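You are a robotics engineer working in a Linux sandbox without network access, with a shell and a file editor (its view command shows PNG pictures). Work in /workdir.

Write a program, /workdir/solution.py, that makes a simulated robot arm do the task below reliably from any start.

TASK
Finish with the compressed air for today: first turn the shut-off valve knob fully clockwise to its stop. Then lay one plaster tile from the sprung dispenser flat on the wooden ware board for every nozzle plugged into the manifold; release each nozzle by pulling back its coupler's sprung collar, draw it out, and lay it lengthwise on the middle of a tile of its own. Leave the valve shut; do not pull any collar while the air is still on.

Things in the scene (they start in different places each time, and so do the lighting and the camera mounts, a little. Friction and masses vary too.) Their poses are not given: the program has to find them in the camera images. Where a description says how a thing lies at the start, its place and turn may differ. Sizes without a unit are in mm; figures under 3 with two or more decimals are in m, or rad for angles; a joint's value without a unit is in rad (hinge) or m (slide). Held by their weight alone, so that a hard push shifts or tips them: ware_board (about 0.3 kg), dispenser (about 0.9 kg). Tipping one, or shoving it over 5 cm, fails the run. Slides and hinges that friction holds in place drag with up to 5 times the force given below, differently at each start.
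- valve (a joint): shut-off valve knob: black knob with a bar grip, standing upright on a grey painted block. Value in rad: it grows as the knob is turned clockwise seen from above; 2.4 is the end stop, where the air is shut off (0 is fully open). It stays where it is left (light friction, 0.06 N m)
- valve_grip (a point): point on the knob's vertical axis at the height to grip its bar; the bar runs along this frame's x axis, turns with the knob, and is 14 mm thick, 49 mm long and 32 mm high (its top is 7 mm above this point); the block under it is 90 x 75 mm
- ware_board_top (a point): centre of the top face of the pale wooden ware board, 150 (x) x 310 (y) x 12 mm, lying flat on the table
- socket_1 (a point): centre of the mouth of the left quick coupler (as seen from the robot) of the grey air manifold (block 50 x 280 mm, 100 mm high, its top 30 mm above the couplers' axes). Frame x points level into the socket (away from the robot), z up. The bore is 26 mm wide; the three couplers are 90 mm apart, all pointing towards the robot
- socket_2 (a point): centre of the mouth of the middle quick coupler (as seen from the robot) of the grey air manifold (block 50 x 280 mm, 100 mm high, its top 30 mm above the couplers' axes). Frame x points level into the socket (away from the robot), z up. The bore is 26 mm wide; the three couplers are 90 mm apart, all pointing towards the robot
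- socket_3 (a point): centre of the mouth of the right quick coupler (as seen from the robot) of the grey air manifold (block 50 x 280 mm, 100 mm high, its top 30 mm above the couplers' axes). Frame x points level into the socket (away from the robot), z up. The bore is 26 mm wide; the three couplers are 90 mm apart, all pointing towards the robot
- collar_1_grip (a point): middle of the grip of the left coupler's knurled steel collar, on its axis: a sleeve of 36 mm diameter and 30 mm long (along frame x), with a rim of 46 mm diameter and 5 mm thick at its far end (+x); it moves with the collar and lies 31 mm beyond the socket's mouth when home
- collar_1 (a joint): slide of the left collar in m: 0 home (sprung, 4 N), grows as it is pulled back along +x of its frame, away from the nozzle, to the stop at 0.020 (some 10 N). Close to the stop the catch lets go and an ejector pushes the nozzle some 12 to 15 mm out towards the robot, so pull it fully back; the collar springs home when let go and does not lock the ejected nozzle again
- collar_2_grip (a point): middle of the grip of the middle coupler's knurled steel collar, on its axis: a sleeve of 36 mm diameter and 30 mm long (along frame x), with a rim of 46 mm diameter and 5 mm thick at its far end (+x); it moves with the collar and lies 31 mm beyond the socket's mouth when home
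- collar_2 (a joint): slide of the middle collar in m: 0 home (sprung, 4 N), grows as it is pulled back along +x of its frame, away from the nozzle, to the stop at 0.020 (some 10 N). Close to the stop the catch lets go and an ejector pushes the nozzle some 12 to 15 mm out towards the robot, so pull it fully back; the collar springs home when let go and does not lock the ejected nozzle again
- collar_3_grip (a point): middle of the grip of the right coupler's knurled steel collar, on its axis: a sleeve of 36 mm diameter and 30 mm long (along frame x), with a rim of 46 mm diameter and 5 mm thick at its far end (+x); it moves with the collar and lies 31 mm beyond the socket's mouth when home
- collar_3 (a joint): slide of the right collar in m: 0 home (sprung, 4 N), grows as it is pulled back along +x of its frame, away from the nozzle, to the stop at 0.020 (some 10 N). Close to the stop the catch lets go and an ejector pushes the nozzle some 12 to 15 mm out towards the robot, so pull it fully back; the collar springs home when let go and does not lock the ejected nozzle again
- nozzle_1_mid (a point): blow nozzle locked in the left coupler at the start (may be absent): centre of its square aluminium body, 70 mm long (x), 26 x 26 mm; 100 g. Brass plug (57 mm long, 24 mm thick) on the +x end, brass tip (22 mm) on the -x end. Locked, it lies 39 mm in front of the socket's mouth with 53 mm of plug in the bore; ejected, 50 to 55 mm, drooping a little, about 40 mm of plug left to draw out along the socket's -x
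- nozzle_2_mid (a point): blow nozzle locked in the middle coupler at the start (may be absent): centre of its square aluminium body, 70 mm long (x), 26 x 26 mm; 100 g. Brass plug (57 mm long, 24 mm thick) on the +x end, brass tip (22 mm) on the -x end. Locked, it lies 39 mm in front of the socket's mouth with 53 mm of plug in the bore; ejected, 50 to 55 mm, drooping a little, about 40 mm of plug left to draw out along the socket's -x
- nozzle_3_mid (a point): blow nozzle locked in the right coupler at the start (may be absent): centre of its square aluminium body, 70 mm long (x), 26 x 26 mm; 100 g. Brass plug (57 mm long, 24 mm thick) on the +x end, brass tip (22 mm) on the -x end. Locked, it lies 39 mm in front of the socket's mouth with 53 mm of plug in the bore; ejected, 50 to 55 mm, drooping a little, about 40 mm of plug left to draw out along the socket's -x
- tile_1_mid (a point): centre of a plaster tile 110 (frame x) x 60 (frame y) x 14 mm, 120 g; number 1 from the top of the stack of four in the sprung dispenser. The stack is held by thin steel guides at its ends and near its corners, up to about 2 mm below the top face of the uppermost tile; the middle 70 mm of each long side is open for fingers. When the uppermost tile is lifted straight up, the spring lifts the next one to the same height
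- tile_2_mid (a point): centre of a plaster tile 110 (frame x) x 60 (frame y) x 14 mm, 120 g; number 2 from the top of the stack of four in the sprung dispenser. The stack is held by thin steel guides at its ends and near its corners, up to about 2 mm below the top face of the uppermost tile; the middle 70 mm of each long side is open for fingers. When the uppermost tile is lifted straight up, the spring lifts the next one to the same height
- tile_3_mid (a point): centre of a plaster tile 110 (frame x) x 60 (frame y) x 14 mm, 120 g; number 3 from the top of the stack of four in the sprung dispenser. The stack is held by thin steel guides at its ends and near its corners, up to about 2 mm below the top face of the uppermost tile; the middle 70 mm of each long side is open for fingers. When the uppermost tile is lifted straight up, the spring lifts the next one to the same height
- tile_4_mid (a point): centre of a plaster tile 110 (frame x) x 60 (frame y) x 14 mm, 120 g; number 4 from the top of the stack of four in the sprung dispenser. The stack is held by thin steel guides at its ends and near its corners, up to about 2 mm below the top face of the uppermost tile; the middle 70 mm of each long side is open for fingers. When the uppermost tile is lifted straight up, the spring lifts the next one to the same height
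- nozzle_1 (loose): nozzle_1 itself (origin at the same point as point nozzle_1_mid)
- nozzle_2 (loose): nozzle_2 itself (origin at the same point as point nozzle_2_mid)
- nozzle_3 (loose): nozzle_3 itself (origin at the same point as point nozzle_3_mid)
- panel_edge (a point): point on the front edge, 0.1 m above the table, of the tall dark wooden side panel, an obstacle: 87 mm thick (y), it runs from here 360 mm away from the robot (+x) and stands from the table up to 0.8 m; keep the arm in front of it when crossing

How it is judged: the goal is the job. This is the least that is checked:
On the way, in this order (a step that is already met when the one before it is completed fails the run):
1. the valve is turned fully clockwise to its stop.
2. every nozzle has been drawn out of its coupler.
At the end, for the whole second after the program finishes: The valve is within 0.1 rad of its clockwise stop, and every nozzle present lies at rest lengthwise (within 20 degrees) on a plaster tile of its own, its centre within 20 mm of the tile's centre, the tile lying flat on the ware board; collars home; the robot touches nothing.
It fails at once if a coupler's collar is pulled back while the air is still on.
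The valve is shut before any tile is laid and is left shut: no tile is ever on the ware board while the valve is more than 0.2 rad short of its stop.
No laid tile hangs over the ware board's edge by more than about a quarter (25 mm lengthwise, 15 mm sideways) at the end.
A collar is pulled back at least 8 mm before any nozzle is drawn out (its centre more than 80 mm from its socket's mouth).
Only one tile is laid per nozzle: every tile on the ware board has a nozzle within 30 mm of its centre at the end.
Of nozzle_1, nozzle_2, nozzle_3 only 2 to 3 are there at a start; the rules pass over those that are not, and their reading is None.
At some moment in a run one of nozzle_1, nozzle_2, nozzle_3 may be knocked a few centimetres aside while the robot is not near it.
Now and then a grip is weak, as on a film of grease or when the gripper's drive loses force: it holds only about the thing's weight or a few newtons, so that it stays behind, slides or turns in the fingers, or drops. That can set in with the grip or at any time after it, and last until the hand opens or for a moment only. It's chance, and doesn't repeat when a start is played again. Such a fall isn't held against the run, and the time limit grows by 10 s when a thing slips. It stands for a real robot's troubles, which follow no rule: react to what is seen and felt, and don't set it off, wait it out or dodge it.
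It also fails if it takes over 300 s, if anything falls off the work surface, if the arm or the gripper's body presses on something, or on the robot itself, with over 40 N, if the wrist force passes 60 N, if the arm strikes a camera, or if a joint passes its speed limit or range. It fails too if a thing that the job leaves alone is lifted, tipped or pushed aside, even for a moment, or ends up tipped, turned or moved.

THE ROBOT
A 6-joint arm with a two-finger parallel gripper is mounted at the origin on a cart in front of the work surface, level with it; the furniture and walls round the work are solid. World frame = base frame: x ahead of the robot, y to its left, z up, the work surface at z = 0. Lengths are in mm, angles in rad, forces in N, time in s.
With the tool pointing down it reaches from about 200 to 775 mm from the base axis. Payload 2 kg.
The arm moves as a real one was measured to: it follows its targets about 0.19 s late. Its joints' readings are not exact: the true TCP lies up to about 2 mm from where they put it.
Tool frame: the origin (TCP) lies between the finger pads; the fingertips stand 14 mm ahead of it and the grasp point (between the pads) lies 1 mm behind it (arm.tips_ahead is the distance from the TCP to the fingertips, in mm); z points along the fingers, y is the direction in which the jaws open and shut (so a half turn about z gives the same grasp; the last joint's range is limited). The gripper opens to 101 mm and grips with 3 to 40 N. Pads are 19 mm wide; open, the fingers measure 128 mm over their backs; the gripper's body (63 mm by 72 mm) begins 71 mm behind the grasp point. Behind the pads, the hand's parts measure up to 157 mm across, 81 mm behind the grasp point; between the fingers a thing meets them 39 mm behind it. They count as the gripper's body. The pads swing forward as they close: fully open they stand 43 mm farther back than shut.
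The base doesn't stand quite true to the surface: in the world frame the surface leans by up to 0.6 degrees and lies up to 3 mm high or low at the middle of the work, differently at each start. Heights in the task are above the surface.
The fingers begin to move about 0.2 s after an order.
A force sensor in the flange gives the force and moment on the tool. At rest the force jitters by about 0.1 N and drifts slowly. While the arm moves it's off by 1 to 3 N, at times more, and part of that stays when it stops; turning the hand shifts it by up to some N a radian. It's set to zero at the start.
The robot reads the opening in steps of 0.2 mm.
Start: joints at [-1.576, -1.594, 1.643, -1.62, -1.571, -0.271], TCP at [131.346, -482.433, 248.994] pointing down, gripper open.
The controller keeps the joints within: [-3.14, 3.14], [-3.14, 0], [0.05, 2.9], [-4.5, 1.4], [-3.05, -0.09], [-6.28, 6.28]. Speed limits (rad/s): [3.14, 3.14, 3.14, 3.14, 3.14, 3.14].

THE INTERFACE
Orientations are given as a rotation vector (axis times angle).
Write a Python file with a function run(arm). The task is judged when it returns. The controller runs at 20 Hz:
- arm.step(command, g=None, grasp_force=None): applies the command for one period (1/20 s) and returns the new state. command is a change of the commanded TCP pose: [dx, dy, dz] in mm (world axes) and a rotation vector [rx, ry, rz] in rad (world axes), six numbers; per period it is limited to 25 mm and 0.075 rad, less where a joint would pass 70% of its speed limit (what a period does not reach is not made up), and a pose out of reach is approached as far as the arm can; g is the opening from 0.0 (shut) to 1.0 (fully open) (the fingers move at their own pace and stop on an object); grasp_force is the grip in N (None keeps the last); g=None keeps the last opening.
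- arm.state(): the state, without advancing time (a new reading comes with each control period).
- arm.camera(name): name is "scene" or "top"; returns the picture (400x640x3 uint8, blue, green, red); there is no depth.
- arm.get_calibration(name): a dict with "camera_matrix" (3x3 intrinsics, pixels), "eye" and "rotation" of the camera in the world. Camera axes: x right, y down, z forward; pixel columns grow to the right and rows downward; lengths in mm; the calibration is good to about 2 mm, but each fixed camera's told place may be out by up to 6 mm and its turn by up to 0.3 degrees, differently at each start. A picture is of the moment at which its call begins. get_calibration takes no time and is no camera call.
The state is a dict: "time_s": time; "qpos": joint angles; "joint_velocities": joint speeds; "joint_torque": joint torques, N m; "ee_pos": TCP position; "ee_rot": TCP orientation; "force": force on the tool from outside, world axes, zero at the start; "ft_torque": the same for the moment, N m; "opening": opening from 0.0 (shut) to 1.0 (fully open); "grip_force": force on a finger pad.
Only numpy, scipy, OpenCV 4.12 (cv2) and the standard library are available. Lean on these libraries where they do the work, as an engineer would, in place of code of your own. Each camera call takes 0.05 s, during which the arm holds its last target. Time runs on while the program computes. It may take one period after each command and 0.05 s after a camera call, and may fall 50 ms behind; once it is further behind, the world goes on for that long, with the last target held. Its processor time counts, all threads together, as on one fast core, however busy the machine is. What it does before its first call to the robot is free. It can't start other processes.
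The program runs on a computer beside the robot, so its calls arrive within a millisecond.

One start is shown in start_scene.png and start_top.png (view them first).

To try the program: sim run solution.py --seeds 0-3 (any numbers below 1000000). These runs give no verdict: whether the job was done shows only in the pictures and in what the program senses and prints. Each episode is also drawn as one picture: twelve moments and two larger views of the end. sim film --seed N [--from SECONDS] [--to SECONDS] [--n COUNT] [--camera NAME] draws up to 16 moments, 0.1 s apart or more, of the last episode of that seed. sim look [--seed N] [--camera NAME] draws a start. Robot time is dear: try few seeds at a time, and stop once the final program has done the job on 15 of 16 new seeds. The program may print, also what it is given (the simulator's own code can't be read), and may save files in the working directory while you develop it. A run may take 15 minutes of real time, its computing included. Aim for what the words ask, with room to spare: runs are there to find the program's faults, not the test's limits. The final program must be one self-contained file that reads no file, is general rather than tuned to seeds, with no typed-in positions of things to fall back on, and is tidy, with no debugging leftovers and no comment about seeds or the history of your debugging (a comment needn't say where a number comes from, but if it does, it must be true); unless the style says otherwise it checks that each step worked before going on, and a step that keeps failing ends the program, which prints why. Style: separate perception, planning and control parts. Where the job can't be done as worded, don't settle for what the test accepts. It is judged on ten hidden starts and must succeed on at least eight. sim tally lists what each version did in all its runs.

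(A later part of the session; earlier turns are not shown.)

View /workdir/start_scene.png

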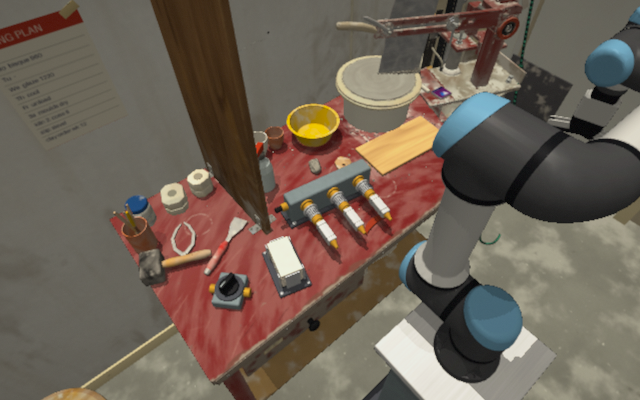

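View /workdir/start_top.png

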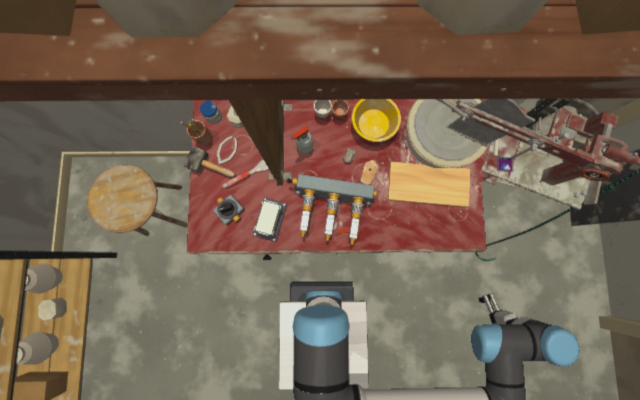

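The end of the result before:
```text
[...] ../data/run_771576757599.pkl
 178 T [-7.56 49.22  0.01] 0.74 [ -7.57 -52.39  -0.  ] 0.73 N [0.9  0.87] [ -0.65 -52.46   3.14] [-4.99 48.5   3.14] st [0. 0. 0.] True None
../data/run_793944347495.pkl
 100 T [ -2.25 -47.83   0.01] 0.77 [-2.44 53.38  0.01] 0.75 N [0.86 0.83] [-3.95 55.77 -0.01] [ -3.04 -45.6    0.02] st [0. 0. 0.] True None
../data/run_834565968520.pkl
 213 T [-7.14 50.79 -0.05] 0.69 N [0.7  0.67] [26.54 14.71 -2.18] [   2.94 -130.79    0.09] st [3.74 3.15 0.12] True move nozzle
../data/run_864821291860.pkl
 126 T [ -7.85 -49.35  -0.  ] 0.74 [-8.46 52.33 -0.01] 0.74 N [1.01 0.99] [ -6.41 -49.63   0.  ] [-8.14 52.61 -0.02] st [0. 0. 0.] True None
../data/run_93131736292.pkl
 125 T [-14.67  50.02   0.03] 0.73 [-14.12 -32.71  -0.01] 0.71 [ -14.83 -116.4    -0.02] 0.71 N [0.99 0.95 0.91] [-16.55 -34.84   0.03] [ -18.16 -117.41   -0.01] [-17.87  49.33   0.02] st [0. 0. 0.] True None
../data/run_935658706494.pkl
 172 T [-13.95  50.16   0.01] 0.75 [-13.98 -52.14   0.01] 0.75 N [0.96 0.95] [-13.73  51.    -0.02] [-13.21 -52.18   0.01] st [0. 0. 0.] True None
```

```bash
cd /workdir && cat -n solution.py | sed -n 1,480p
```

```bash
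cd /workdir && cat -n solution.py | sed -n '480,$p' | head -c 29000
```

```text
     1	"""Shut the air valve, lay a tile for every nozzle, and lay the nozzles on the tiles.
     2	
     3	Perception  fits templates of coloured patches to the camera pictures.
     4	Planning    chooses the tiles' places, the grasps, the routes and the next step.
     5	Control     moves the arm, feels for contact and carries out the steps.
     6	
     7	A pose is (x, y, yaw) as the top camera sees it, and a height is measured from the
     8	bench. What the fingers feel ties both to the robot's coordinates (Registration).
     9	Units: mm, rad, N, s.
    10	"""
    11	from collections import Counter, namedtuple
    12	from contextlib import suppress
    13	
    14	import cv2
    15	import numpy as np
    16	from scipy import ndimage, optimize
    17	from scipy.spatial.transform import Rotation
    18	
    19	# ======================================================================================
    20	# Dimensions and plane geometry
    21	# ======================================================================================
    22	TILE_L, TILE_W, TILE_H = 110.0, 60.0, 14.0
    23	BOARD_L, BOARD_W, BOARD_H = 150.0, 310.0, 12.0
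    24	STACK_TOP = 73.5                        # top face of the uppermost tile in the dispenser
    25	KNOB_TOP, BAR_W, VALVE_STOP = 74.0, 14.0, 2.4
    26	
    27	# The manifold's frame lies at the middle socket's mouth, x into the socket.
    28	SOCKETS_Y = (90.0, 0.0, -90.0)
    29	SOCKET_Z, BLOCK_X, BLOCK_TOP = 70.0, 74.0, 100.0
    30	COLLAR_X, COLLAR_D, COLLAR_TRAVEL = 31.0, 36.0, 20.0
    31	LOCKED_X, EJECTED_X = -39.0, -52.0      # centre of a nozzle in its socket
    32	DROOP = 3.0                             # how far a nozzle sags in its socket
    33	
    34	NOZZLE_W, NOZZLE_TIP, NOZZLE_PLUG = 26.0, -57.0, 92.0
    35	PLUGGED_TOP = SOCKET_Z + NOZZLE_W / 2 - DROOP
    36	NOZZLE_GRIP = 15.0                      # towards the heavy plug, near the centre of mass
    37	
    38	REACH = (260.0, 776.0, -640.0, 640.0)   # x and y limits of the area searched
    39	CARRY = 120.0                           # a load travels this high, clear of the manifold
    40	LOW_CARRY = 60.0                        # and this high at the back, clear of laid nozzles
    41	
    42	
    43	class Mishap(Exception):
    44	    """A step went wrong; it may be tried again after a fresh look."""
    45	
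    46	
    47	class Failure(Exception):
    48	    """The job cannot go on."""
    49	
    50	
    51	def unit(angle):
    52	    return np.array([np.cos(angle), np.sin(angle)])
    53	
    54	
    55	def turn(angle):
    56	    return np.array([unit(angle), unit(angle + np.pi / 2)]).T
    57	
    58	
    59	def wrap(angle, period=2 * np.pi):
    60	    return (angle + period / 2) % period - period / 2
    61	
    62	
    63	def to_world(pose, points):
    64	    return np.asarray(points) @ turn(pose[2]).T + pose[:2]
    65	
    66	
    67	def to_local(pose, points):
    68	    return (np.asarray(points) - pose[:2]) @ turn(pose[2])
    69	
    70	
    71	def shifted(pose, x, y=0.0):
    72	    return np.r_[to_world(pose, (x, y)), pose[2]]
    73	
    74	
    75	def apart(a, b):
    76	    return np.linalg.norm(a[:2] - b[:2])
    77	
    78	
    79	def rect(x0, x1, y0, y1, step=2.0):
    80	    """Points spread evenly over a rectangle."""
    81	    def middles(a, b):
    82	        n = max(1, round((b - a) / step))
    83	        return a + (np.arange(n) + 0.5) * (b - a) / n
    84	    return np.stack(np.meshgrid(middles(x0, x1), middles(y0, y1)), -1).reshape(-1, 2)
    85	
    86	
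    87	def mirrored(points, axis):
    88	    return np.vstack([points, points * ((-1, 1) if axis == 0 else (1, -1))])
    89	
    90	
    91	def frame(hx, hy, width):
    92	    """Points in a band round the outside of a centred rectangle."""
    93	    return np.vstack([mirrored(rect(hx, hx + width, -hy, hy), 0),
    94	                      mirrored(rect(-hx, hx, hy, hy + width), 1)])
    95	
    96	
    97	# ======================================================================================
    98	# Perception
    99	# ======================================================================================
   100	Patch = namedtuple("Patch", "colour weight height points")
   101	Thing = namedtuple("Thing", "pose top")                 # pose fitted as if its top were at `top`
   102	Scene = namedtuple("Scene", "board stack tiles nozzles valve_value")
   103	
   104	
   105	def ramp(values, zero, one):
   106	    return np.clip((values - zero) / (one - zero), 0, 1)
   107	
   108	
   109	def outline(colour, hx, hy, height, weight=1.0, band=6.0):
   110	    """A rectangle's edge: the colour inside it and not outside."""
   111	    return [Patch(colour, weight, height, frame(hx - band, hy - band, band)),
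   112	            Patch(colour, -weight, height, frame(hx, hy, band))]
   113	
   114	
   115	def on_couplers(points):
   116	    return np.vstack([points + (0, y) for y in SOCKETS_Y])
   117	
   118	
   119	def nozzle_template(top):
   120	    return [Patch("pale", 0.15, top, rect(-33, 33, -12, 12)),
   121	            Patch("white", 0.25, top, mirrored(rect(27, 35, -10, 10), 0)),
   122	            Patch("brass", 0.2, top - 8, rect(36, 46, -11, 11)),
   123	            Patch("brass", 0.4, top - 10, rect(-48, -36, -7, 7)),
   124	            Patch("brass", 0.2, top - 8, rect(46, 90, -12, 12)),
   125	            Patch("brass", -0.2, top - 8, mirrored(rect(46, 90, 16, 22), 1)),
   126	            Patch("brass", -0.3, top - 10, mirrored(rect(-52, -36, 9, 15), 1))]
   127	
   128	
   129	def tile_template(top):
   130	    return (outline("pale", TILE_L / 2, TILE_W / 2, top, 0.7)
   131	            + [Patch("pale", 0.3, top, rect(-50, 50, -25, 25, 5))])
   132	
   133	
   134	MANIFOLD = [Patch("brass", 0.4, 80, on_couplers(rect(0, 16, -15, 15))),
   135	            Patch("brass", 0.4, 80, on_couplers(rect(54, 72, -15, 15))),
   136	            Patch("brass", -0.4, 80, on_couplers(rect(17, 50, -15, 15))),
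   137	            Patch("grey", 0.2, BLOCK_TOP, rect(BLOCK_X + 4, BLOCK_X + 46, -135, 135, 6))]
   138	VALVE = (outline("grey", 45, 37.5, 30, 0.3)
   139	         + [Patch("brass", 0.25, 22, rect(-8, 8, 40, 54)),
   140	            Patch("brass", 0.25, 22, rect(-8, 8, -54, -40)),
   141	            Patch("grey", 0.2, 30, rect(-30, 30, -30, 30, 5))])
   142	STACK_FACE = Patch("white", 0.4, STACK_TOP, rect(-52, 52, -27, 27, 4))
   143	DISPENSER = (outline("grey", 76, 47, 4, 0.5, band=5.0)              # base plate
   144	             + outline("grey", 59, 34, STACK_TOP, 0.2, band=5.0)    # guides
   145	             + [STACK_FACE])
   146	TOP_TILE = outline("top tile", TILE_L / 2, TILE_W / 2, STACK_TOP, 0.5, band=5.0) + [STACK_FACE]
   147	BOARD = (outline("wood", BOARD_L / 2, BOARD_W / 2, BOARD_H, 0.7)
   148	         + [Patch("wood", 0.3, BOARD_H, rect(-70, 70, -150, 150, 10))])
   149	PLUGGED_BODY = [Patch("pale", 1, PLUGGED_TOP, rect(-30, 30, -9, 9))]
   150	NOZZLE_OUTLINE = [(-60, -7), (-38, -16), (95, -16), (95, 16), (-38, 16), (-60, 7)]
   151	POINTER = [Patch("light", 1, KNOB_TOP, rect(-22, -6, -1, 1)),
   152	           Patch("light", -1, KNOB_TOP, mirrored(rect(-22, -6, 5, 7), 1))]
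   153	
   154	
   155	class Camera:
   156	    def __init__(self, calibration):
   157	        self.matrix = np.asarray(calibration["camera_matrix"], float)
   158	        self.eye = np.asarray(calibration["eye"], float)
   159	        self.axes = Rotation.from_rotvec(calibration["rotation"]).as_matrix()
   160	
   161	    def project(self, xy, height):
   162	        rays = (xy - self.eye[:2]) @ self.axes[:2] + (height - self.eye[2]) * self.axes[2]
   163	        return rays[..., :2] / rays[..., 2:] @ self.matrix[:2, :2].T + self.matrix[:2, 2]
   164	
   165	    def at_height(self, thing, top):
   166	        """The thing moved along its line of sight until its top is at the given height."""
   167	        scale = (self.eye[2] - top) / (self.eye[2] - thing.top)
   168	        xy = self.eye[:2] + (thing.pose[:2] - self.eye[:2]) * scale
   169	        return Thing(np.r_[xy, thing.pose[2]], top)
   170	
   171	
   172	class View:
   173	    """One picture as maps of how much each pixel looks like each material.
   174	
   175	    Colours are taken as ratios to the red bench, which cancels the lighting; brass is
   176	    what is yellower than the ware board.
   177	    """
   178	    CELL = 4
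   179	
   180	    def __init__(self, arm, name):
   181	        self.camera = Camera(arm.get_calibration(name))
   182	        self.picture = 4 + np.mean([arm.camera(name) for _ in range(2)], axis=0, dtype=np.float32)
   183	        blue, green, red = cv2.split(self.picture)
   184	        self.maps = {"yellow": np.log(green / blue), "red": np.log(red / green),
   185	                     "light": blue, "green": green}
   186	        points = rect(*REACH, 12)
   187	        area = {key: self.sample(key, points, 0) for key in self.maps}
   188	        on_bench = area["red"] > 0.4
   189	        if on_bench.mean() < 0.05:
   190	            raise Failure(f"the bench is not to be seen in the {name} camera")
   191	        bench = {key: np.median(values[on_bench]) for key, values in area.items()}
   192	        yellow = self.maps["yellow"] - bench["yellow"]
   193	        light, green = blue / bench["light"], green / bench["green"]
   194	        grey = ramp(self.maps["red"] - bench["red"], -0.1, -0.35) * ramp(yellow, 0.28, 0.1)
   195	        brown = ramp(yellow, 0.05, 0.3) * ramp(yellow, 0.75, 0.55)
   196	        self.maps = {"light": light, "yellow": yellow, "grey": grey,
   197	                     "white": ramp(light, 1.0, 2.2), "pale": grey * ramp(light, 0.9, 1.5),
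   198	                     "wood": brown * ramp(green, 0.9, 1.3), "dark wood": brown * ramp(green, 1.3, 0.9)}
   199	        wooden = points[self.sample("wood", points, 0) > 0.7]
   200	        if len(wooden) == 0:
   201	            raise Failure(f"the ware board is not to be seen in the {name} camera")
   202	        wood = np.percentile(self.sample("yellow", wooden, 0), 75)
   203	        self.maps["brass"] = ramp(yellow, wood + 0.05, wood + 0.22)
   204	
   205	    def sample(self, colour, xy, height):
   206	        pixels = self.camera.project(xy, height)
   207	        return ndimage.map_coordinates(self.maps[colour], [pixels[..., 1], pixels[..., 0]],
   208	                                       order=1, mode="nearest")
   209	
   210	    def learn(self, colour, xy, height):
   211	        """Add a map of likeness to the colour seen at the given points."""
   212	        cols, rows = np.int32(self.camera.project(xy, height).round()).T
   213	        ratios = self.picture / np.median(self.picture[rows, cols], axis=0)
   214	        self.maps[colour] = ramp(np.abs(ratios - 1).max(axis=-1), 0.22, 0.04)
   215	
   216	    def paint_over(self, colour, outlines):
   217	        """Fill the outlines (xy corners, height) in one map from their surroundings."""
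   218	        mask = np.zeros(self.maps[colour].shape, np.uint8)
   219	        for corners, height in outlines:
   220	            cv2.fillPoly(mask, [np.int32(16 * self.camera.project(corners, height))], 1, shift=4)
   221	        filled = cv2.inpaint(np.uint8(255 * self.maps[colour]), mask, 2, cv2.INPAINT_NS)
   222	        self.maps[colour] = filled / np.float32(255)
   223	
   224	    def score(self, template, pose):
   225	        """How well the template matches at the pose: about 1 for a perfect match."""
   226	        return sum(p.weight * self.sample(p.colour, to_world(pose, p.points), p.height).mean()
   227	                   for p in template)
   228	
   229	    def complete(self, template, pose):
   230	        """Whether no part of the template is missing altogether."""
   231	        return all(self.score([p], pose) > 0.12 * p.weight for p in template if p.weight > 0)
   232	
   233	    def refine(self, template, pose):
   234	        scale = np.array([1, 1, 0.02])
   235	        best = optimize.minimize(
   236	            lambda d: -self.score(template, pose + d * scale), np.zeros(3), method="Nelder-Mead",
   237	            options={"initial_simplex": np.vstack([np.zeros(3), 3 * np.eye(3)]),
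   238	                     "xatol": 0.1, "fatol": 1e-3})
   239	        return -best.fun, pose + best.x * scale
   240	
   241	    def follow(self, template, pose):
   242	        """The pose of a thing that may have been nudged."""
   243	        score, found = self.refine(template, pose)
   244	        return found if score > max(0.5, self.score(template, pose) + 0.02) else pose
   245	
   246	    def grid(self, area, margin=0):
   247	        return np.stack(np.meshgrid(np.arange(area[0] - margin, area[1] + margin, self.CELL),
   248	                                    np.arange(area[2] - margin, area[3] + margin, self.CELL),
   249	                                    indexing="ij"), -1)
   250	
   251	    def search(self, template, yaws, least, count=1, area=REACH, accept=None, hints=()):
   252	        """Poses of the best `count` separate matches that score at least `least`.
   253	
   254	        A grid search over the area proposes poses; these and the hints are refined.
   255	        """
   256	        accept = accept or (lambda pose: self.complete(template, pose))
   257	        pad = int(max(np.hypot(*p.points.T).max() for p in template) / self.CELL) + 2
   258	        grid = self.grid(area, pad * self.CELL)
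   259	        rows, cols = np.subtract(grid.shape[:2], 2 * pad)
   260	        layers = []
   261	        for p in template:
   262	            probes = np.random.default_rng(0).permutation(p.points)[:32]
   263	            layer = cv2.GaussianBlur(self.sample(p.colour, grid, p.height), (0, 0), 0.7)
   264	            layers.append((layer * np.float32(p.weight / len(probes)), probes))
   265	        scores = np.zeros((len(yaws), rows, cols), np.float32)
   266	        for total, yaw in zip(scores, yaws):
   267	            for layer, probes in layers:
   268	                for i, j in np.round(probes @ turn(yaw).T / self.CELL).astype(int) + pad:
   269	                    total += layer[i:i + rows, j:j + cols]
   270	        best = scores.max(axis=0)
   271	        peaks = np.argwhere((best == ndimage.maximum_filter(best, 9)) & (best > 0.7 * least))
   272	        peaks = sorted(peaks, key=lambda ij: -best[tuple(ij)])[:3 * count + 2]
   273	        starts = [np.r_[grid[i + pad, j + pad], yaws[scores[:, i, j].argmax()]] for i, j in peaks]
   274	        matches = [self.refine(template, pose) for pose in (*starts, *hints)]
   275	        found = []
   276	        for score, pose in sorted(matches, key=lambda match: -match[0]):
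   277	            if score >= least and accept(pose) and all(apart(pose, other) > 22 for other in found):
   278	                found.append(pose)
   279	        return found[:count]
   280	
   281	
   282	HALF_TURN = np.arange(-np.pi / 2, np.pi / 2, 0.08)
   283	FULL_TURN = np.arange(-np.pi, np.pi, 0.08)
   284	
   285	
   286	def around(pose, radius):
   287	    x, y = np.round(pose[:2])
   288	    return x - radius, x + radius, y - radius, y + radius
   289	
   290	
   291	class Eyes:
   292	    """Finds the fixtures once, and the loose things at every look."""
   293	
   294	    def __init__(self, arm):
   295	        self.arm = arm
   296	        self.first = view = View(arm, "top")
   297	        self.camera = view.camera
   298	        self.manifold = self._find(view, "manifold", MANIFOLD, HALF_TURN, 0.55)
   299	        self.valve = self._find(view, "valve", VALVE, HALF_TURN, 0.55)
   300	        self.dispenser = self._find(view, "dispenser", DISPENSER, HALF_TURN, 0.55)
   301	        self.board = self._find(view, "ware board", BOARD, HALF_TURN, 0.55)
   302	        places = (shifted(self.manifold, LOCKED_X, y) for y in SOCKETS_Y)
   303	        self.plugged = [pose for pose in places if view.score(PLUGGED_BODY, pose) > 0.7]
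   304	        if not self.plugged:
   305	            raise Failure("no nozzle is to be seen in the manifold")
   306	        side = View(arm, "scene")
   307	        self.panel = self._panel(side)
   308	        self.valve_from_side = side.search(VALVE, self.valve[2:], 0.55, area=around(self.valve, 32))
   309	
   310	    @staticmethod
   311	    def _find(view, name, template, yaws, least):
   312	        found = view.search(template, yaws, least)
   313	        if not found:
   314	            raise Failure(f"the {name} is not to be seen")
   315	        return found[0]
   316	
   317	    @staticmethod
   318	    def _panel(view):
   319	        """The foot of the panel's front edge: where the largest dark wooden patch that
   320	        runs out of reach at the back begins."""
   321	        grid = view.grid(REACH)
   322	        labels, _ = ndimage.label(ndimage.gaussian_filter(view.sample("dark wood", grid, 0), 1) > 0.14)
   323	        at_back = labels[-1][labels[-1] > 0]
   324	        if at_back.size == 0:
   325	            raise Failure("the side panel is not to be seen")
   326	        points = grid[labels == np.bincount(at_back).argmax()]
   327	        front = points[:, 0].min()
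   328	        return np.array([front, points[points[:, 0] < front + 12, 1].mean(), 0.0])
   329	
   330	    def _valve_value(self, view):
   331	        values = np.arange(-0.4, VALVE_STOP + 0.4, 0.02)
   332	        scores = [view.score(POINTER, self.valve - (0, 0, value)) for value in values]
   333	        return values[np.argmax(scores)] if max(scores) > 0.15 else None
   334	
   335	    def _top_tile(self, view):
   336	        """The uppermost tile in the dispenser: in the guides, unless clearly seen out of them."""
   337	        if view.score([STACK_FACE], self.dispenser) < 0.3 * STACK_FACE.weight:
   338	            return None
   339	        view.learn("top tile", to_world(self.dispenser, rect(-30, 30, -12, 12, 4)), STACK_TOP)
   340	        in_guides = view.score(TOP_TILE, self.dispenser)
   341	        askew = view.search(TOP_TILE, HALF_TURN, in_guides + 0.12, area=around(self.dispenser, 44))
   342	        return Thing(askew[0] if askew else self.dispenser, STACK_TOP)
   343	
   344	    def _nozzles(self, view):
   345	        """A nozzle must show all its parts, or else be where there was nothing like it at first."""
   346	        top = BOARD_H + TILE_H + NOZZLE_W
   347	        template = nozzle_template(top)
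   348	
   349	        def accept(pose):
   350	            return (view.complete(template, pose)
   351	                    or view.score(template, pose) > self.first.score(template, pose) + 0.35)
   352	        poses = view.search(template, FULL_TURN, 0.5, len(self.plugged), accept=accept, hints=self.plugged)
   353	        return [Thing(pose, top) for pose in poses]
   354	
   355	    def _tiles(self, view, nozzles):
   356	        """Tiles outside the dispenser: pale rectangles that were not there at first."""
   357	        view.paint_over("pale", [(to_world(n.pose, NOZZLE_OUTLINE), n.top - 6) for n in nozzles])
   358	        top = BOARD_H + TILE_H
   359	        face = rect(-50, 50, -25, 25, 5)
   360	
   361	        def accept(pose):
   362	            return (self.first.sample("pale", to_world(pose, face), top).mean() < 0.55
   363	                    and apart(pose, self.dispenser) > 45)
   364	        return [Thing(pose, top) for pose in view.search(tile_template(top), HALF_TURN, 0.5, 4, accept=accept)]
   365	
   366	    def look(self):
   367	        view = View(self.arm, "top")
   368	        self.board = view.follow(BOARD, self.board)
   369	        self.dispenser = view.follow(DISPENSER, self.dispenser)
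   370	        nozzles = self._nozzles(view)
   371	        return Scene(self.board, self._top_tile(view), self._tiles(view, nozzles), nozzles,
   372	                     self._valve_value(view))
   373	
   374	
   375	# ======================================================================================
   376	# Planning
   377	# ======================================================================================
   378	class Box(namedtuple("Box", "pose x0 x1 half_width top")):
   379	    """An upright block, for judging room."""
   380	
   381	    def distance(self, points):
   382	        x, y = to_local(self.pose, points).T
   383	        return np.hypot(np.maximum(0, np.maximum(self.x0 - x, x - self.x1)),
   384	                        np.maximum(0, np.abs(y) - self.half_width))
   385	
   386	    def footprint(self):
   387	        return to_world(self.pose, rect(self.x0, self.x1, -self.half_width, self.half_width, 4))
   388	
   389	
   390	def board_box(pose):
   391	    return Box(pose, -BOARD_L / 2, BOARD_L / 2, BOARD_W / 2, BOARD_H)
   392	
   393	
   394	def tile_box(tile):
   395	    return Box(tile.pose, -TILE_L / 2, TILE_L / 2, TILE_W / 2, tile.top)
   396	
   397	
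   398	def nozzle_box(nozzle):
   399	    return Box(nozzle.pose, NOZZLE_TIP, NOZZLE_PLUG, NOZZLE_W / 2, nozzle.top)
   400	
   401	
   402	def room(points, boxes):
   403	    return min((box.distance(points).min() for box in boxes), default=np.inf)
   404	
   405	
   406	def highest(points, boxes):
   407	    return max((box.top for box in boxes if box.distance(points).min() < 2), default=0.0)
   408	
   409	
   410	def lowest_tips(pose, width, gap, boxes):
   411	    """How low the fingertips can go on either side of a thing before the hand meets a box."""
   412	    parts = ((mirrored(rect(-10, 10, width / 2 + 3, gap / 2 + 14), 1), 0),      # fingers
   413	             (mirrored(rect(-16, 16, gap / 2, gap / 2 + 32, 4), 1), 38),        # knuckles
   414	             (rect(-34, 34, -38, 38, 6), 68))                                   # body
   415	    return max(highest(to_world(pose, points), boxes) - above_tips for points, above_tips in parts)
   416	
   417	
   418	Kind = namedtuple("Kind", "name box width height symmetry depth force offsets")
   419	TILE = Kind("tile", tile_box, TILE_W, TILE_H, np.pi, 9.0, 12.0, (0, -12, 12, -25, 25, -40, 40))
   420	NOZZLE = Kind("nozzle", nozzle_box, NOZZLE_W, NOZZLE_W, 2 * np.pi, 19.0, 16.0,
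   421	              (NOZZLE_GRIP, 24, 5, -5, -15, -24))
   422	RELEASE_SPARE = 10.0                                    # the jaws open by this much to let go
   423	Grasp = namedtuple("Grasp", "offset gap depth")         # along the thing; jaws' gap; below its top
   424	Step = namedtuple("Step", "action thing target")
   425	
   426	
   427	class Planner:
   428	    def __init__(self, eyes, scene):
   429	        self.camera, self.manifold, self.panel = eyes.camera, eyes.manifold, eyes.panel
   430	        self.couplers = [Box(shifted(self.manifold, 0, y), 0, BLOCK_X, 23, SOCKET_Z + 23)
   431	                         for y in SOCKETS_Y]
   432	        self.fixtures = self.couplers + [
   433	            Box(self.manifold, BLOCK_X, BLOCK_X + 50, 140, BLOCK_TOP),
   434	            Box(eyes.valve, -45, 45, 55, 35), Box(eyes.valve, -25, 25, 25, KNOB_TOP),
   435	            Box(eyes.dispenser, -75, 75, 46, 6), Box(eyes.dispenser, -62, 62, 37, STACK_TOP),
   436	            Box(self.panel, 0, 360, 15, 800)]
   437	        self.count = len(eyes.plugged)
   438	        self.slots = self._choose_slots(scene)
   439	
   440	    # ---- where things are ------------------------------------------------------------
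   441	    def socket_of(self, nozzle):
   442	        """(socket, the nozzle's x in the manifold's frame) if its plug seems to be in one."""
   443	        pose = self.camera.at_height(nozzle, PLUGGED_TOP).pose
   444	        x, y = to_local(self.manifold, pose[:2])
   445	        socket = int(np.argmin(np.abs(np.subtract(SOCKETS_Y, y))))
   446	        aligned = abs(y - SOCKETS_Y[socket]) < 7 and abs(wrap(pose[2] - self.manifold[2])) < 0.12
   447	        return (socket, x) if aligned and -NOZZLE_PLUG < x < LOCKED_X + 6 else None
   448	
   449	    def plugged(self, scene):
   450	        """The nozzles in sockets, the right-hand one first."""
   451	        return sorted((n for n in scene.nozzles if self.socket_of(n)), key=self.socket_of, reverse=True)
   452	
   453	    def nozzle_boxes(self, scene, but=None):
   454	        return [nozzle_box(self.camera.at_height(n, PLUGGED_TOP + DROOP) if self.socket_of(n) else n)
   455	                for n in scene.nozzles if n is not but]
   456	
   457	    def obstacles(self, scene, but=None):
   458	        """Everything known on the bench, except the thing `but`."""
   459	        return (self.fixtures + [board_box(scene.board)] + self.nozzle_boxes(scene, but)
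   460	                + [tile_box(tile) for tile in scene.tiles if tile is not but])
   461	
   462	    @staticmethod
   463	    def lies_well(nozzle, tile):
   464	        return (apart(nozzle.pose, tile.pose) < 11
   465	                and abs(wrap(nozzle.pose[2] - tile.pose[2], np.pi)) < 0.17)
   466	
   467	    @staticmethod
   468	    def seated(tile, scene):
   469	        """Whether the tile lies on the board, and not on another tile."""
   470	        footprint = tile_box(tile).footprint()
   471	        return (board_box(scene.board).distance(footprint).max() < 4
   472	                and room(footprint, [tile_box(t) for t in scene.tiles if t is not tile]) > 0)
   473	
   474	    # ---- places on the board ---------------------------------------------------------
   475	    @staticmethod
   476	    def _slot_footprint(pose):
   477	        """What a tile and the nozzle on it take up."""
   478	        return to_world(pose, np.vstack([rect(-TILE_L / 2, TILE_L / 2, -TILE_W / 2, TILE_W / 2, 5),
   479	                                         rect(-NOZZLE_PLUG, -TILE_L / 2, -12, 12, 5)]))
   480
```

```text
   480	
   481	    def _tile_fits(self, pose, boxes):
   482	        return (room(self._slot_footprint(pose), boxes) > 4
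   483	                and lowest_tips(pose, TILE_W, TILE_W + RELEASE_SPARE, boxes) < BOARD_H + 3)
   484	
   485	    def _choose_slots(self, scene):
   486	        """A row of places in the board's frame: clear of the couplers, well spaced and
   487	        centred, and as far as may be not under a nozzle."""
   488	        x, ys = -8, range(-116, 117, 2)
   489	        poses = {y: shifted(scene.board, x, y) for y in ys}
   490	        clear = {y: min(25, room(self._slot_footprint(poses[y]), self.fixtures)) for y in ys}
   491	        free = {y: self._tile_fits(poses[y], self.nozzle_boxes(scene)) for y in ys}
   492	        rows = [[first + pitch * i for i in range(self.count)]
   493	                for first in ys for pitch in range(86, 103, 2)
   494	                if first + pitch * (self.count - 1) <= ys[-1]]
   495	
   496	        def merit(row):
   497	            return (min(clear[y] for y in row) + 15 * sum(free[y] for y in row)
   498	                    + 0.3 * min(np.diff(row), default=0) - 0.2 * np.abs(row).max())
   499	        return [(x, y) for y in max(rows, key=merit)]
   500	
   501	    def free_slot(self, scene, but=None):
   502	        """The pose of the first place in the row at which a tile can be laid now, or None."""
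   503	        things = self.nozzle_boxes(scene) + [tile_box(t) for t in scene.tiles if t is not but]
   504	        poses = (shifted(scene.board, x, y + nudge) for x, y in self.slots for nudge in (0, 4, -4))
   505	        return next((pose for pose in poses if self._tile_fits(pose, things)), None)
   506	
   507	    def in_slot(self, tile, scene):
   508	        return (abs(wrap(tile.pose[2] - scene.board[2], np.pi)) < 0.15
   509	                and any(apart(tile.pose, shifted(scene.board, *slot)) < 15 for slot in self.slots))
   510	
   511	    def bed_for(self, nozzle, scene):
   512	        """The pose for the nozzle on a free tile, or None.
   513	
   514	        Tiles are filled from the right, so that no nozzle is carried over another. The
   515	        plug overhangs the board, so it points to the robot, away from what stands behind.
   516	        """
   517	        others = self.nozzle_boxes(scene, but=nozzle) + self.fixtures
   518	        beds = []
   519	        for tile in scene.tiles:
   520	            yaw = scene.board[2] + wrap(tile.pose[2] - scene.board[2], np.pi)
   521	            ways = [pose for pose in (np.r_[tile.pose[:2], yaw + np.pi], np.r_[tile.pose[:2], yaw])
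   522	                    if room(Box(pose, NOZZLE_TIP, NOZZLE_PLUG, 18, 0).footprint(), others) > 0
   523	                    and lowest_tips(shifted(pose, NOZZLE_GRIP), NOZZLE_W, NOZZLE_W + RELEASE_SPARE,
   524	                                    others) < BOARD_H + TILE_H + 4]
   525	            if self.seated(tile, scene):
   526	                beds += ways[:1]
   527	        if self.socket_of(nozzle):
   528	            return min(beds, key=lambda pose: pose[1], default=None)
   529	        return min(beds, key=lambda pose: apart(pose, nozzle.pose), default=None)
   530	
   531	    # ---- grasps and routes -----------------------------------------------------------
   532	    def grasp(self, kind, thing, obstacles):
   533	        """The best grasp from above that leaves the hand room, or None."""
   534	        options = []
   535	        for rank, offset in enumerate(kind.offsets):
   536	            for spare in (22, 16, 10):
   537	                floor = lowest_tips(shifted(thing.pose, offset), kind.width, kind.width + spare, obstacles)
   538	                depth = min(kind.depth, thing.top - floor - 2.5)
   539	                if depth >= 5:
   540	                    options.append((depth - 1.5 * rank + 0.1 * spare, Grasp(offset, kind.width + spare, depth)))
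   541	        return max(options)[1] if options else None
   542	
   543	    def can_grasp(self, kind, thing, scene):
   544	        """Whether there is room for the hand, if the thing rests on the bench, board or a tile."""
   545	        obstacles = self.obstacles(scene, but=thing)
   546	        low = [box for box in obstacles if box.top <= BOARD_H + TILE_H]
   547	        top = highest(to_world(thing.pose, rect(-30, 30, -10, 10, 5)), low) + kind.height
   548	        return self.grasp(kind, self.camera.at_height(thing, top), obstacles) is not None
   549	
   550	    def way_out(self, nozzle):
   551	        """How far the nozzle must go away from the manifold before it can be lifted."""
   552	        footprint = nozzle_box(nozzle).footprint()
   553	        if nozzle.top > PLUGGED_TOP + NOZZLE_W / 2 or room(footprint, self.couplers) > 8:
   554	            return 0.0
   555	        return max(0.0, to_local(self.manifold, footprint)[:, 0].max() + 14)
   556	
   557	    def stand_off(self, kind, pose, grasp, scene):
   558	        """How far in front of `pose` a load should rise or sink.
   559	
   560	        Tall things that may overhang stand at the back of the bench, so behind the
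   561	        panel's front edge a load is kept low, if the way is clear there.
   562	        """
   563	        distance = max(0.0, shifted(pose, grasp.offset)[0] - (self.panel[0] - 85))
   564	        tall = [box for box in self.obstacles(scene) if box.top > LOW_CARRY - 5]
   565	        for on_way in (pose - (distance / 2, 0, 0), pose - (distance, 0, 0)):
   566	            if (room(kind.box(Thing(on_way, 0)).footprint(), tall) < 8
   567	                    or lowest_tips(shifted(on_way, grasp.offset), kind.width, kind.width + 6, tall) > LOW_CARRY):
   568	                return 0.0
   569	        return distance
   570	
   571	    def route(self, start, end):
   572	        """Waypoints from start to end that stay in front of the panel."""
   573	        limit = self.panel[0] - 110
   574	        points = []
   575	        for y in sorted(self.panel[1] + np.array([-70, 70]), reverse=bool(start[1] > end[1])):
   576	            if (start[1] - y) * (end[1] - y) < 0:
   577	                x = start[0] + (end[0] - start[0]) * (y - start[1]) / (end[1] - start[1])
   578	                points.append((min(x, limit), y))
   579	        return points + [tuple(end[:2])]
   580	
   581	    # ---- what to do next -------------------------------------------------------------
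   582	    def next_step(self, scene, given_up):
   583	        """The most urgent step that is possible now, or None when the job is done."""
   584	        seated = [tile for tile in scene.tiles if self.seated(tile, scene)]
   585	        waiting = [n for n in scene.nozzles
   586	                   if self.socket_of(n) or not any(self.lies_well(n, tile) for tile in seated)]
   587	        astray = [n for n in waiting if not self.socket_of(n)]
   588	        bare = [tile for tile in scene.tiles
   589	                if room(to_world(tile.pose, rect(-45, 45, -20, 20, 5)), self.nozzle_boxes(scene)) > 0]
   590	
   591	        def nozzle_steps(action, nozzles):
   592	            return [Step(action, n, self.bed_for(n, scene)) for n in nozzles]
   593	
   594	        steps = nozzle_steps("move nozzle", [n for n in astray if self.can_grasp(NOZZLE, n, scene)])
   595	        for tile in bare:
   596	            if not (self.seated(tile, scene) and self.in_slot(tile, scene)):
   597	                if self.can_grasp(TILE, tile, scene):
   598	                    steps.append(Step("move tile", tile, self.free_slot(scene, but=tile)))
   599	        if len(seated) < self.count and scene.stack is not None:
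   600	            steps.append(Step("fetch tile", scene.stack, self.free_slot(scene)))
   601	        steps += nozzle_steps("unplug nozzle", self.plugged(scene))
   602	        steps += nozzle_steps("move nozzle", astray)
   603	        surplus = [] if waiting or len(scene.nozzles) < self.count else [
   604	            tile for tile in bare if room(tile_box(tile).footprint(), [board_box(scene.board)]) == 0]
   605	        steps += [Step("return tile", tile, scene.stack and scene.stack.pose) for tile in surplus]
   606	
   607	        for step in steps:
   608	            if step.target is not None and step.action not in given_up:
   609	                return step
   610	        if len(scene.nozzles) < self.count:
   611	            raise Mishap("a nozzle is not to be seen")
   612	        if waiting:
   613	            raise Mishap("a nozzle has no free tile, and none can be laid")
   614	        if surplus:
   615	            raise Mishap("a spare tile cannot be taken off the board")
   616	        return None
   617	
   618	
   619	# ======================================================================================
   620	# Control
   621	# ======================================================================================
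   622	PERIOD = 0.05
   623	FULL_GAP = 101.0
   624	STIFFNESS = 9.0         # N/mm, roughly, of the arm pressing sideways on something rigid
   625	CREEP = 10.0            # mm/s, slow enough to stop on a rigid contact
   626	YAW_RANGE = 4.4         # keeps the last joint within its limits anywhere on the bench
   627	
   628	
   629	class LinearEstimate:
   630	    """Coefficients with a zero-mean prior, improved by one scalar measurement at a time."""
   631	
   632	    def __init__(self, spreads):
   633	        self.value, self.covariance = np.zeros(len(spreads)), np.diag(np.square(spreads))
   634	
   635	    def update(self, row, measured, spread):
   636	        gain = self.covariance @ row / (row @ self.covariance @ row + spread ** 2)
   637	        self.value = self.value + gain * (measured - row @ self.value)
   638	        self.covariance = self.covariance - np.outer(gain, row @ self.covariance)
   639	
   640	
   641	class Registration:
   642	    """The camera's error in plan (shift, scale, turn) and the bench's height and lean."""
   643	
   644	    def __init__(self, centre):
   645	        self.centre = centre[:2]
   646	        self.plan = LinearEstimate([4.0, 4.0, 0.003, 0.003])
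   647	        self.level = LinearEstimate([2.5, 0.006, 0.006])
   648	
   649	    def _rows(self, xy):
   650	        dx, dy = xy[:2] - self.centre
   651	        return np.array([[1, 0, dx, -dy], [0, 1, dy, dx]]), np.array([1, dx, dy])
   652	
   653	    def xy(self, seen):
   654	        return seen[:2] + self._rows(seen)[0] @ self.plan.value
   655	
   656	    def z(self, seen, height):
   657	        return height + self._rows(seen)[1] @ self.level.value
   658	
   659	    def z_margin(self, seen):
   660	        """How far out a z given for this place may be."""
   661	        row = self._rows(seen)[1]
   662	        return 3 + 2.5 * np.sqrt(row @ self.level.covariance @ row)
   663	
   664	    def found_at(self, seen, xy, direction, spread=1.0):
   665	        """What was seen at `seen` lies at `xy`, as far as `direction` is concerned."""
   666	        self.plan.update(direction @ self._rows(seen)[0], direction @ (xy[:2] - seen[:2]), spread)
   667	
   668	    def felt_at(self, seen, height, z):
   669	        """A face of known height was touched at `z`."""
   670	        if abs(z - self.z(seen, height)) < self.z_margin(seen):
   671	            self.level.update(self._rows(seen)[1], z - height, 0.8)
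   672	
   673	
   674	class Robot:
   675	    """The arm with its tool pointing down. Its target is (x, y, z of the TCP, yaw)."""
   676	
   677	    def __init__(self, arm):
   678	        self.arm, self.state = arm, arm.state()
   679	        axes = Rotation.from_rotvec(self.state["ee_rot"]).as_matrix()
   680	        self.target = np.r_[self.state["ee_pos"], np.arctan2(axes[1, 0], axes[0, 0])]
   681	        self.zero_force, self.zero_twist = np.zeros(3), 0.0
   682	        self.held = None        # width of the thing that should be between the fingers
   683	
   684	    # ---- senses ----------------------------------------------------------------------
   685	    @property
   686	    def position(self):
   687	        return np.array(self.state["ee_pos"])
   688	
   689	    @property
   690	    def gap(self):
   691	        return self.state["opening"] * FULL_GAP
   692	
   693	    @property
   694	    def force(self):
   695	        return self.state["force"] - self.zero_force
   696	
   697	    @property
   698	    def twist(self):
   699	        return self.state["ft_torque"][2] - self.zero_twist
   700	
   701	    @property
   702	    def across(self):
   703	        """The direction in which the jaws move."""
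   704	        return unit(self.target[3] + np.pi / 2)
   705	
   706	    def tips_below(self, gap):
   707	        """How far the fingertips are below the TCP; they swing back on an arc as they open."""
   708	        link, offset = 56.0, 4.0
   709	        return (self.arm.tips_ahead - np.sqrt(link ** 2 - offset ** 2)
   710	                + np.sqrt(link ** 2 - (gap / 2 + offset) ** 2))
   711	
   712	    def tare(self):
   713	        self.settle()
   714	        readings = [self.step() for _ in range(3)]
   715	        self.zero_force = np.mean([s["force"] for s in readings], axis=0)
   716	        self.zero_twist = np.mean([s["ft_torque"][2] for s in readings])
   717	
   718	    # ---- motion ----------------------------------------------------------------------
   719	    def step(self, change=(0, 0, 0, 0), gap=None, grip=None):
   720	        opening = None if gap is None else min(gap / FULL_GAP, 1.0)
   721	        self.state = self.arm.step([*change[:3], 0, 0, change[3]], opening, grip)
   722	        self.target = self.target + change
   723	        if self.held is not None and self.gap < self.held - 4:
   724	            self.held = None
   725	            raise Mishap("the load slipped out of the fingers")
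   726	        return self.state
   727	
   728	    def wait(self, seconds):
   729	        for _ in range(round(seconds / PERIOD)):
   730	            self.step()
   731	
   732	    def settle(self):
   733	        """Wait for the arm to catch up with its target."""
   734	        self.wait(0.1)
   735	        for _ in range(20):
   736	            before = self.position
   737	            self.step()
   738	            if (np.linalg.norm(self.position - before) < 0.08
   739	                    and np.abs(self.state["joint_velocities"]).max() < 0.015):
   740	                return
   741	
   742	    def back_off(self, direction):
   743	        """Take back what the lagging arm has not yet done, and a little more."""
   744	        goal = self.position - 8 * direction / max(np.linalg.norm(direction), 1e-9)
   745	        while (distance := np.linalg.norm(goal - self.target[:3])) > 1e-6:
   746	            self.step(np.r_[(goal - self.target[:3]) * min(1, 20 / distance), 0])
   747	
   748	    def glide(self, *waypoints, speed=320.0, limit=15.0):
   749	        """Move smoothly through waypoints; a force that grows by `limit` stops the move."""
   750	        path = np.vstack([self.target, *waypoints])
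   751	        legs = np.diff(path, axis=0)
   752	        durations = np.maximum(np.linalg.norm(legs[:, :3], axis=1) / speed, np.abs(legs[:, 3]))
   753	        times = np.r_[0, np.cumsum(durations + 1e-6)]
   754	        blend = int(np.clip(speed / 40, 3, 8))
   755	        ticks = np.arange(-blend, np.ceil(times[-1] / PERIOD) + blend + 1) * PERIOD
   756	        samples = np.column_stack([np.interp(ticks, times, column) for column in path.T])
   757	        samples = ndimage.uniform_filter1d(samples, blend, axis=0, mode="nearest")
   758	        start = self.force
   759	        for change in np.diff(samples, axis=0):
   760	            if np.abs(change).max() > 1e-9:
   761	                self.step(change)
   762	                if (np.linalg.norm(self.force - start) > limit
   763	                        and np.linalg.norm(self.force) > np.linalg.norm(start)):
   764	                    self.back_off(change[:3])
   765	                    raise Mishap("the hand met something on its way")
   766	
   767	    def shift(self, dx=0.0, dy=0.0, dz=0.0, **options):
   768	        self.glide(self.target + (dx, dy, dz, 0), **options)
   769	
   770	    def to_z(self, z, **options):
   771	        self.shift(dz=z - self.target[2], **options)
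   772	
   773	    def nearest_yaw(self, yaw, symmetry=np.pi):
   774	        """Of the hand yaws that come to the same, the quickest to reach."""
   775	        yaw = self.target[3] + wrap(yaw - self.target[3], symmetry)
   776	        return yaw - symmetry * np.sign(yaw) if abs(yaw) > YAW_RANGE else yaw
   777	
   778	    def creep_down(self, z, threshold=2.5):
   779	        """Sink slowly to z. Return the z at which something was met first, or None."""
   780	        self.tare()
   781	        while self.target[2] > z + 1e-6:
   782	            self.step((0, 0, -min(CREEP * PERIOD, self.target[2] - z), 0))
   783	            if self.force[2] > threshold or (self.held is None and self.state["grip_force"] > 0.1):
   784	                met = self.position[2]
   785	                self.step((0, 0, met + 0.5 - self.target[2], 0))
   786	                return met
   787	        return None
   788	
   789	    def give(self, gain, but=None):
   790	        """A small move that eases the force on the hand, except along the direction `but`."""
   791	        force = self.force if but is None else self.force - (self.force @ but) * but
   792	        force = np.sign(force) * np.maximum(np.abs(force) - 1.0, 0)
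   793	        return np.clip(force * gain / STIFFNESS, -0.5, 0.5)
   794	
   795	    def slide(self, direction, distance, speed, limit):
   796	        """Move a gripped thing along its guide, yielding sideways. False if it resists."""
   797	        direction = np.r_[direction, 0]
   798	        for _ in range(round(distance / (speed * PERIOD))):
   799	            self.step(np.r_[direction * speed * PERIOD + self.give(0.06, but=direction), 0])
   800	            if -self.force @ direction > limit:
   801	                self.step(np.r_[(self.position - self.target[:3]) @ direction * direction, 0])
   802	                return False
   803	        return True
   804	
   805	    # ---- fingers ---------------------------------------------------------------------
   806	    def fingers(self, gap, grip=None):
   807	        """Send the fingers to a gap and wait until they are there or stand still."""
   808	        self.step(gap=gap, grip=grip)
   809	        gaps = [self.gap]
   810	        while abs(self.gap - gap) > 0.5 and len(gaps) < 60 and (len(gaps) < 9 or np.ptp(gaps[-3:]) > 0.3):
   811	            self.step()
   812	            gaps.append(self.gap)
   813	
   814	    def pinch(self, width, grip, slack=3.0):
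   815	        """Grip a thing centrally and firmly; a grip that is felt to be weak is taken anew."""
   816	        for _ in range(4):
   817	            self._centre_on(width)
   818	            self.step(grip=grip)
   819	            self.wait(0.4)
   820	            if not width - 3 < self.gap < width + slack:
   821	                raise Mishap(f"the fingers closed to {self.gap:.0f} mm instead of {width:.0f} mm")
   822	            if self.state["grip_force"] > 0.6 * grip:
   823	                return
   824	            print(f"{self.state['time_s']:5.1f} s  the grip is weak")
   825	            self.release(self.gap + RELEASE_SPARE)
   826	        raise Mishap("the grip stays weak")
   827	
   828	    def _centre_on(self, width):
   829	        """Close lightly, and move across until the thing is midway between the fingers."""
   830	        self.tare()
   831	        self.fingers(max(width - 12, 0), 3.0)      # no further: empty fingers swing far forward
   832	        for _ in range(4):
   833	            side = self.force[:2] @ self.across
   834	            if abs(side) < 2.0:
   835	                return
   836	            offset = np.sign(side) * np.clip(self.gap - width, 0, 24) / 2 + side / STIFFNESS
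   837	            self.shift(*(offset * self.across), speed=20, limit=25)
   838	            self.wait(0.3)
   839	
   840	    def release(self, gap):
   841	        self.held = None
   842	        self.fingers(gap, 15.0)
   843	
   844	
   845	class Job:
   846	    PARK_X, PARK_Y = 225.0, 330.0       # with the hand here the top camera sees the whole bench
   847	    RETRIES = 4
   848	
   849	    def __init__(self, arm):
   850	        self.robot = Robot(arm)
   851	        self.eyes = Eyes(arm)
   852	        self.scene = self.eyes.look()
   853	        self.planner = Planner(self.eyes, self.scene)
   854	        self.world = Registration(self.eyes.manifold)
   855	        for other in self.eyes.valve_from_side:
   856	            for direction in np.eye(2):
   857	                self.world.found_at(self.eyes.valve, other, direction, spread=4.5)
   858	        self.stack_z = None             # robot's z of the uppermost tile's top, once felt
   859	        self.manifold_felt = False
   860	        self.stack_upset = False        # a tile may have fallen back onto the dispenser
   861	        self.tile_dropped = False       # a tile may lie where the camera cannot make it out
   862	
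   863	    def say(self, text):
   864	        print(f"{self.robot.state['time_s']:5.1f} s  {text}")
   865	
   866	    # ---- building blocks -------------------------------------------------------------
   867	    def travel(self, xy, yaw, z):
   868	        """Rise to z if need be, and go to xy on that level."""
   869	        robot = self.robot
   870	        if robot.target[2] < z - 1:
   871	            robot.to_z(z, speed=150)
   872	        start = robot.target
   873	        points = self.planner.route(start, xy)
   874	        lengths = np.linalg.norm(np.diff([start[:2], *points], axis=0), axis=1) + 1e-6
   875	        robot.glide(*(np.r_[point, start[2:] + share * ((z, yaw) - start[2:])]
   876	                      for point, share in zip(points, np.cumsum(lengths) / lengths.sum())))
   877	
   878	    def hover(self, pose, gap, yaw=None):
   879	        """Bring the empty hand over a pose, with its jaws across it."""
   880	        robot = self.robot
   881	        robot.step(gap=gap, grip=10.0)
   882	        self.travel(self.world.xy(pose), robot.nearest_yaw(pose[2]) if yaw is None else yaw,
   883	                    self.world.z(pose, CARRY) + robot.tips_below(0))
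   884	        robot.fingers(gap)
   885	
   886	    def look(self):
   887	        robot = self.robot
   888	        self.travel((self.PARK_X, np.copysign(self.PARK_Y, robot.target[1])), robot.target[3],
   889	                    max(robot.target[2], CARRY + robot.tips_below(0)))
   890	        robot.settle()
   891	        self.scene = self.eyes.look()
   892	
   893	    def feel_top(self, pose, at_most, at_least):
   894	        """Touch a thing's top with the shut fingers; return the robot's z there, or None."""
   895	        robot = self.robot
   896	        self.hover(pose, 0)
   897	        margin, tips = self.world.z_margin(pose), robot.tips_below(0)
   898	        robot.to_z(self.world.z(pose, at_most + margin) + tips, speed=100)
   899	        met = robot.creep_down(self.world.z(pose, at_least - margin) + tips)
   900	        robot.shift(dz=8, speed=80)
   901	        return None if met is None else met - tips
   902	
   903	    def feel_level(self, name, pose, height):
   904	        """Touch a top of known height, to learn how high the bench lies there."""
   905	        z = self.feel_top(pose, height, height)
   906	        if z is None:
   907	            raise Mishap(f"the {name} was not felt where it was seen")
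   908	        self.world.felt_at(pose, height, z)
   909	        return z
   910	
   911	    def straddle(self, z, careful):
   912	        """Lower the open fingers round a thing; with care, feeling for what may be in the way."""
   913	        robot = self.robot
   914	        if not careful:
   915	            robot.to_z(z, speed=100)
   916	        elif (met := robot.creep_down(z)) is not None:
   917	            raise Mishap(f"the fingers met something {met - z:.0f} mm above their goal")
   918	
   919	    def take(self, kind, pose, grasp, top_z, careful=False):
   920	        """Grip a thing from above; return how far its underside then is below the TCP."""
   921	        robot = self.robot
   922	        robot.fingers(grasp.gap)
   923	        robot.glide(np.r_[self.world.xy(shifted(pose, grasp.offset)), robot.target[2:]], speed=100)
   924	        self.straddle(top_z - grasp.depth + robot.tips_below(kind.width), careful)
   925	        robot.pinch(kind.width, kind.force, slack=12.0 if careful and kind is NOZZLE else 3.0)
   926	        robot.held = kind.width
   927	        return robot.target[2] - (top_z - kind.height)
   928	
   929	    def put(self, kind, pose, grasp, hang, target, height):
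   930	        """Carry the thing taken at `pose` to `target` and set it down on a face at `height`.
   931	
   932	        Return the robot's z of that face, as felt.
   933	        """
   934	        robot = self.robot
   935	        yaw = robot.nearest_yaw(robot.target[3] + target[2] - pose[2], kind.symmetry)
   936	        laid = np.r_[target[:2], pose[2] + yaw - robot.target[3]]
   937	        x, y = self.world.xy(shifted(laid, grasp.offset))
   938	        front = x - self.planner.stand_off(kind, laid, grasp, self.scene)
   939	        self.travel((front, y), yaw, self.world.z(target, CARRY) + hang)
   940	        rest, margin = self.world.z(target, height) + hang, self.world.z_margin(target)
   941	        near = rest + NOZZLE_W + 2      # from here on, a knocked nozzle could be in the way
   942	        low = max(near, self.world.z(target, LOW_CARRY) + hang)
   943	        try:
   944	            robot.glide((front, y, low, yaw), (x, y, low, yaw), (x, y, near, yaw), speed=90, limit=6)
   945	            met = robot.creep_down(rest - margin - 4)
   946	        except Mishap:
   947	            if robot.held is None:
   948	                raise
   949	            met = robot.position[2]
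   950	        if met is not None and met > rest + margin:
   951	            robot.step(grip=4.0)        # it has turned or slid in the fingers: let it settle back
   952	            met = robot.creep_down(rest, threshold=12) or rest
   953	        robot.release(kind.width + RELEASE_SPARE)
   954	        if met is None:
   955	            raise Mishap(f"the {kind.name} did not touch down")
   956	        return met - hang
   957	
   958	    def let_go(self):
   959	        """After a mishap: set down whatever is held, and free the fingers."""
   960	        robot = self.robot
   961	        if robot.held is not None:
   962	            with suppress(Mishap):
   963	                robot.creep_down(robot.tips_below(robot.held))
   964	        robot.release(robot.gap + RELEASE_SPARE)
   965	
   966	    # ---- the valve -------------------------------------------------------------------
   967	    def turn_valve(self):
   968	        """Turn the knob clockwise until its stop is felt, following its axis by force."""
   969	        robot, valve, value = self.robot, self.eyes.valve, self.scene.valve_value
   970	        if value is None:
   971	            raise Mishap("the pointer is not to be seen")
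   972	        self.hover(valve, BAR_W + 34, yaw=wrap(valve[2] - value, np.pi))
   973	        robot.to_z(self.world.z(valve, KNOB_TOP - 18) + robot.tips_below(BAR_W), speed=80)
   974	        robot.pinch(BAR_W, 40.0)
   975	        self.world.found_at(valve, robot.position, robot.across)
   976	        start, expected = robot.target[3], VALVE_STOP - value
   977	        for _ in range(round(20 / PERIOD)):
   978	            turned = start - robot.target[3]
   979	            if robot.twist > 0.5 or turned > expected + 0.3 or robot.gap > BAR_W + 4:
   980	                break
   981	            rate = 0.12 if turned > expected - 0.15 else min(0.5, 0.15 + turned)
   982	            rate *= np.clip(1.5 - np.linalg.norm(robot.force) / 12, 0, 1)
   983	            robot.step(np.r_[robot.give(0.12), -rate * PERIOD])
   984	        if robot.twist <= 0.5:
   985	            raise Mishap("the stop was not felt")
   986	        robot.release(BAR_W + 26)
   987	        robot.pinch(BAR_W, 10.0)        # a second direction fixes the knob's axis
   988	        self.world.found_at(valve, robot.position, robot.across)
   989	        robot.release(BAR_W + 26)
   990	
   991	    def shut_valve(self):
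   992	        """The valve counts as shut when the stop was felt and the pointer is seen there."""
   993	        for _ in range(self.RETRIES):
   994	            self.say("shut valve")
   995	            try:
   996	                self.turn_valve()
   997	                self.look()
   998	                if (self.scene.valve_value or 0) > VALVE_STOP - 0.2:
   999	                    return
  1000	                self.say("shut valve: the pointer is not seen at the stop")
  1001	            except Mishap as mi
```

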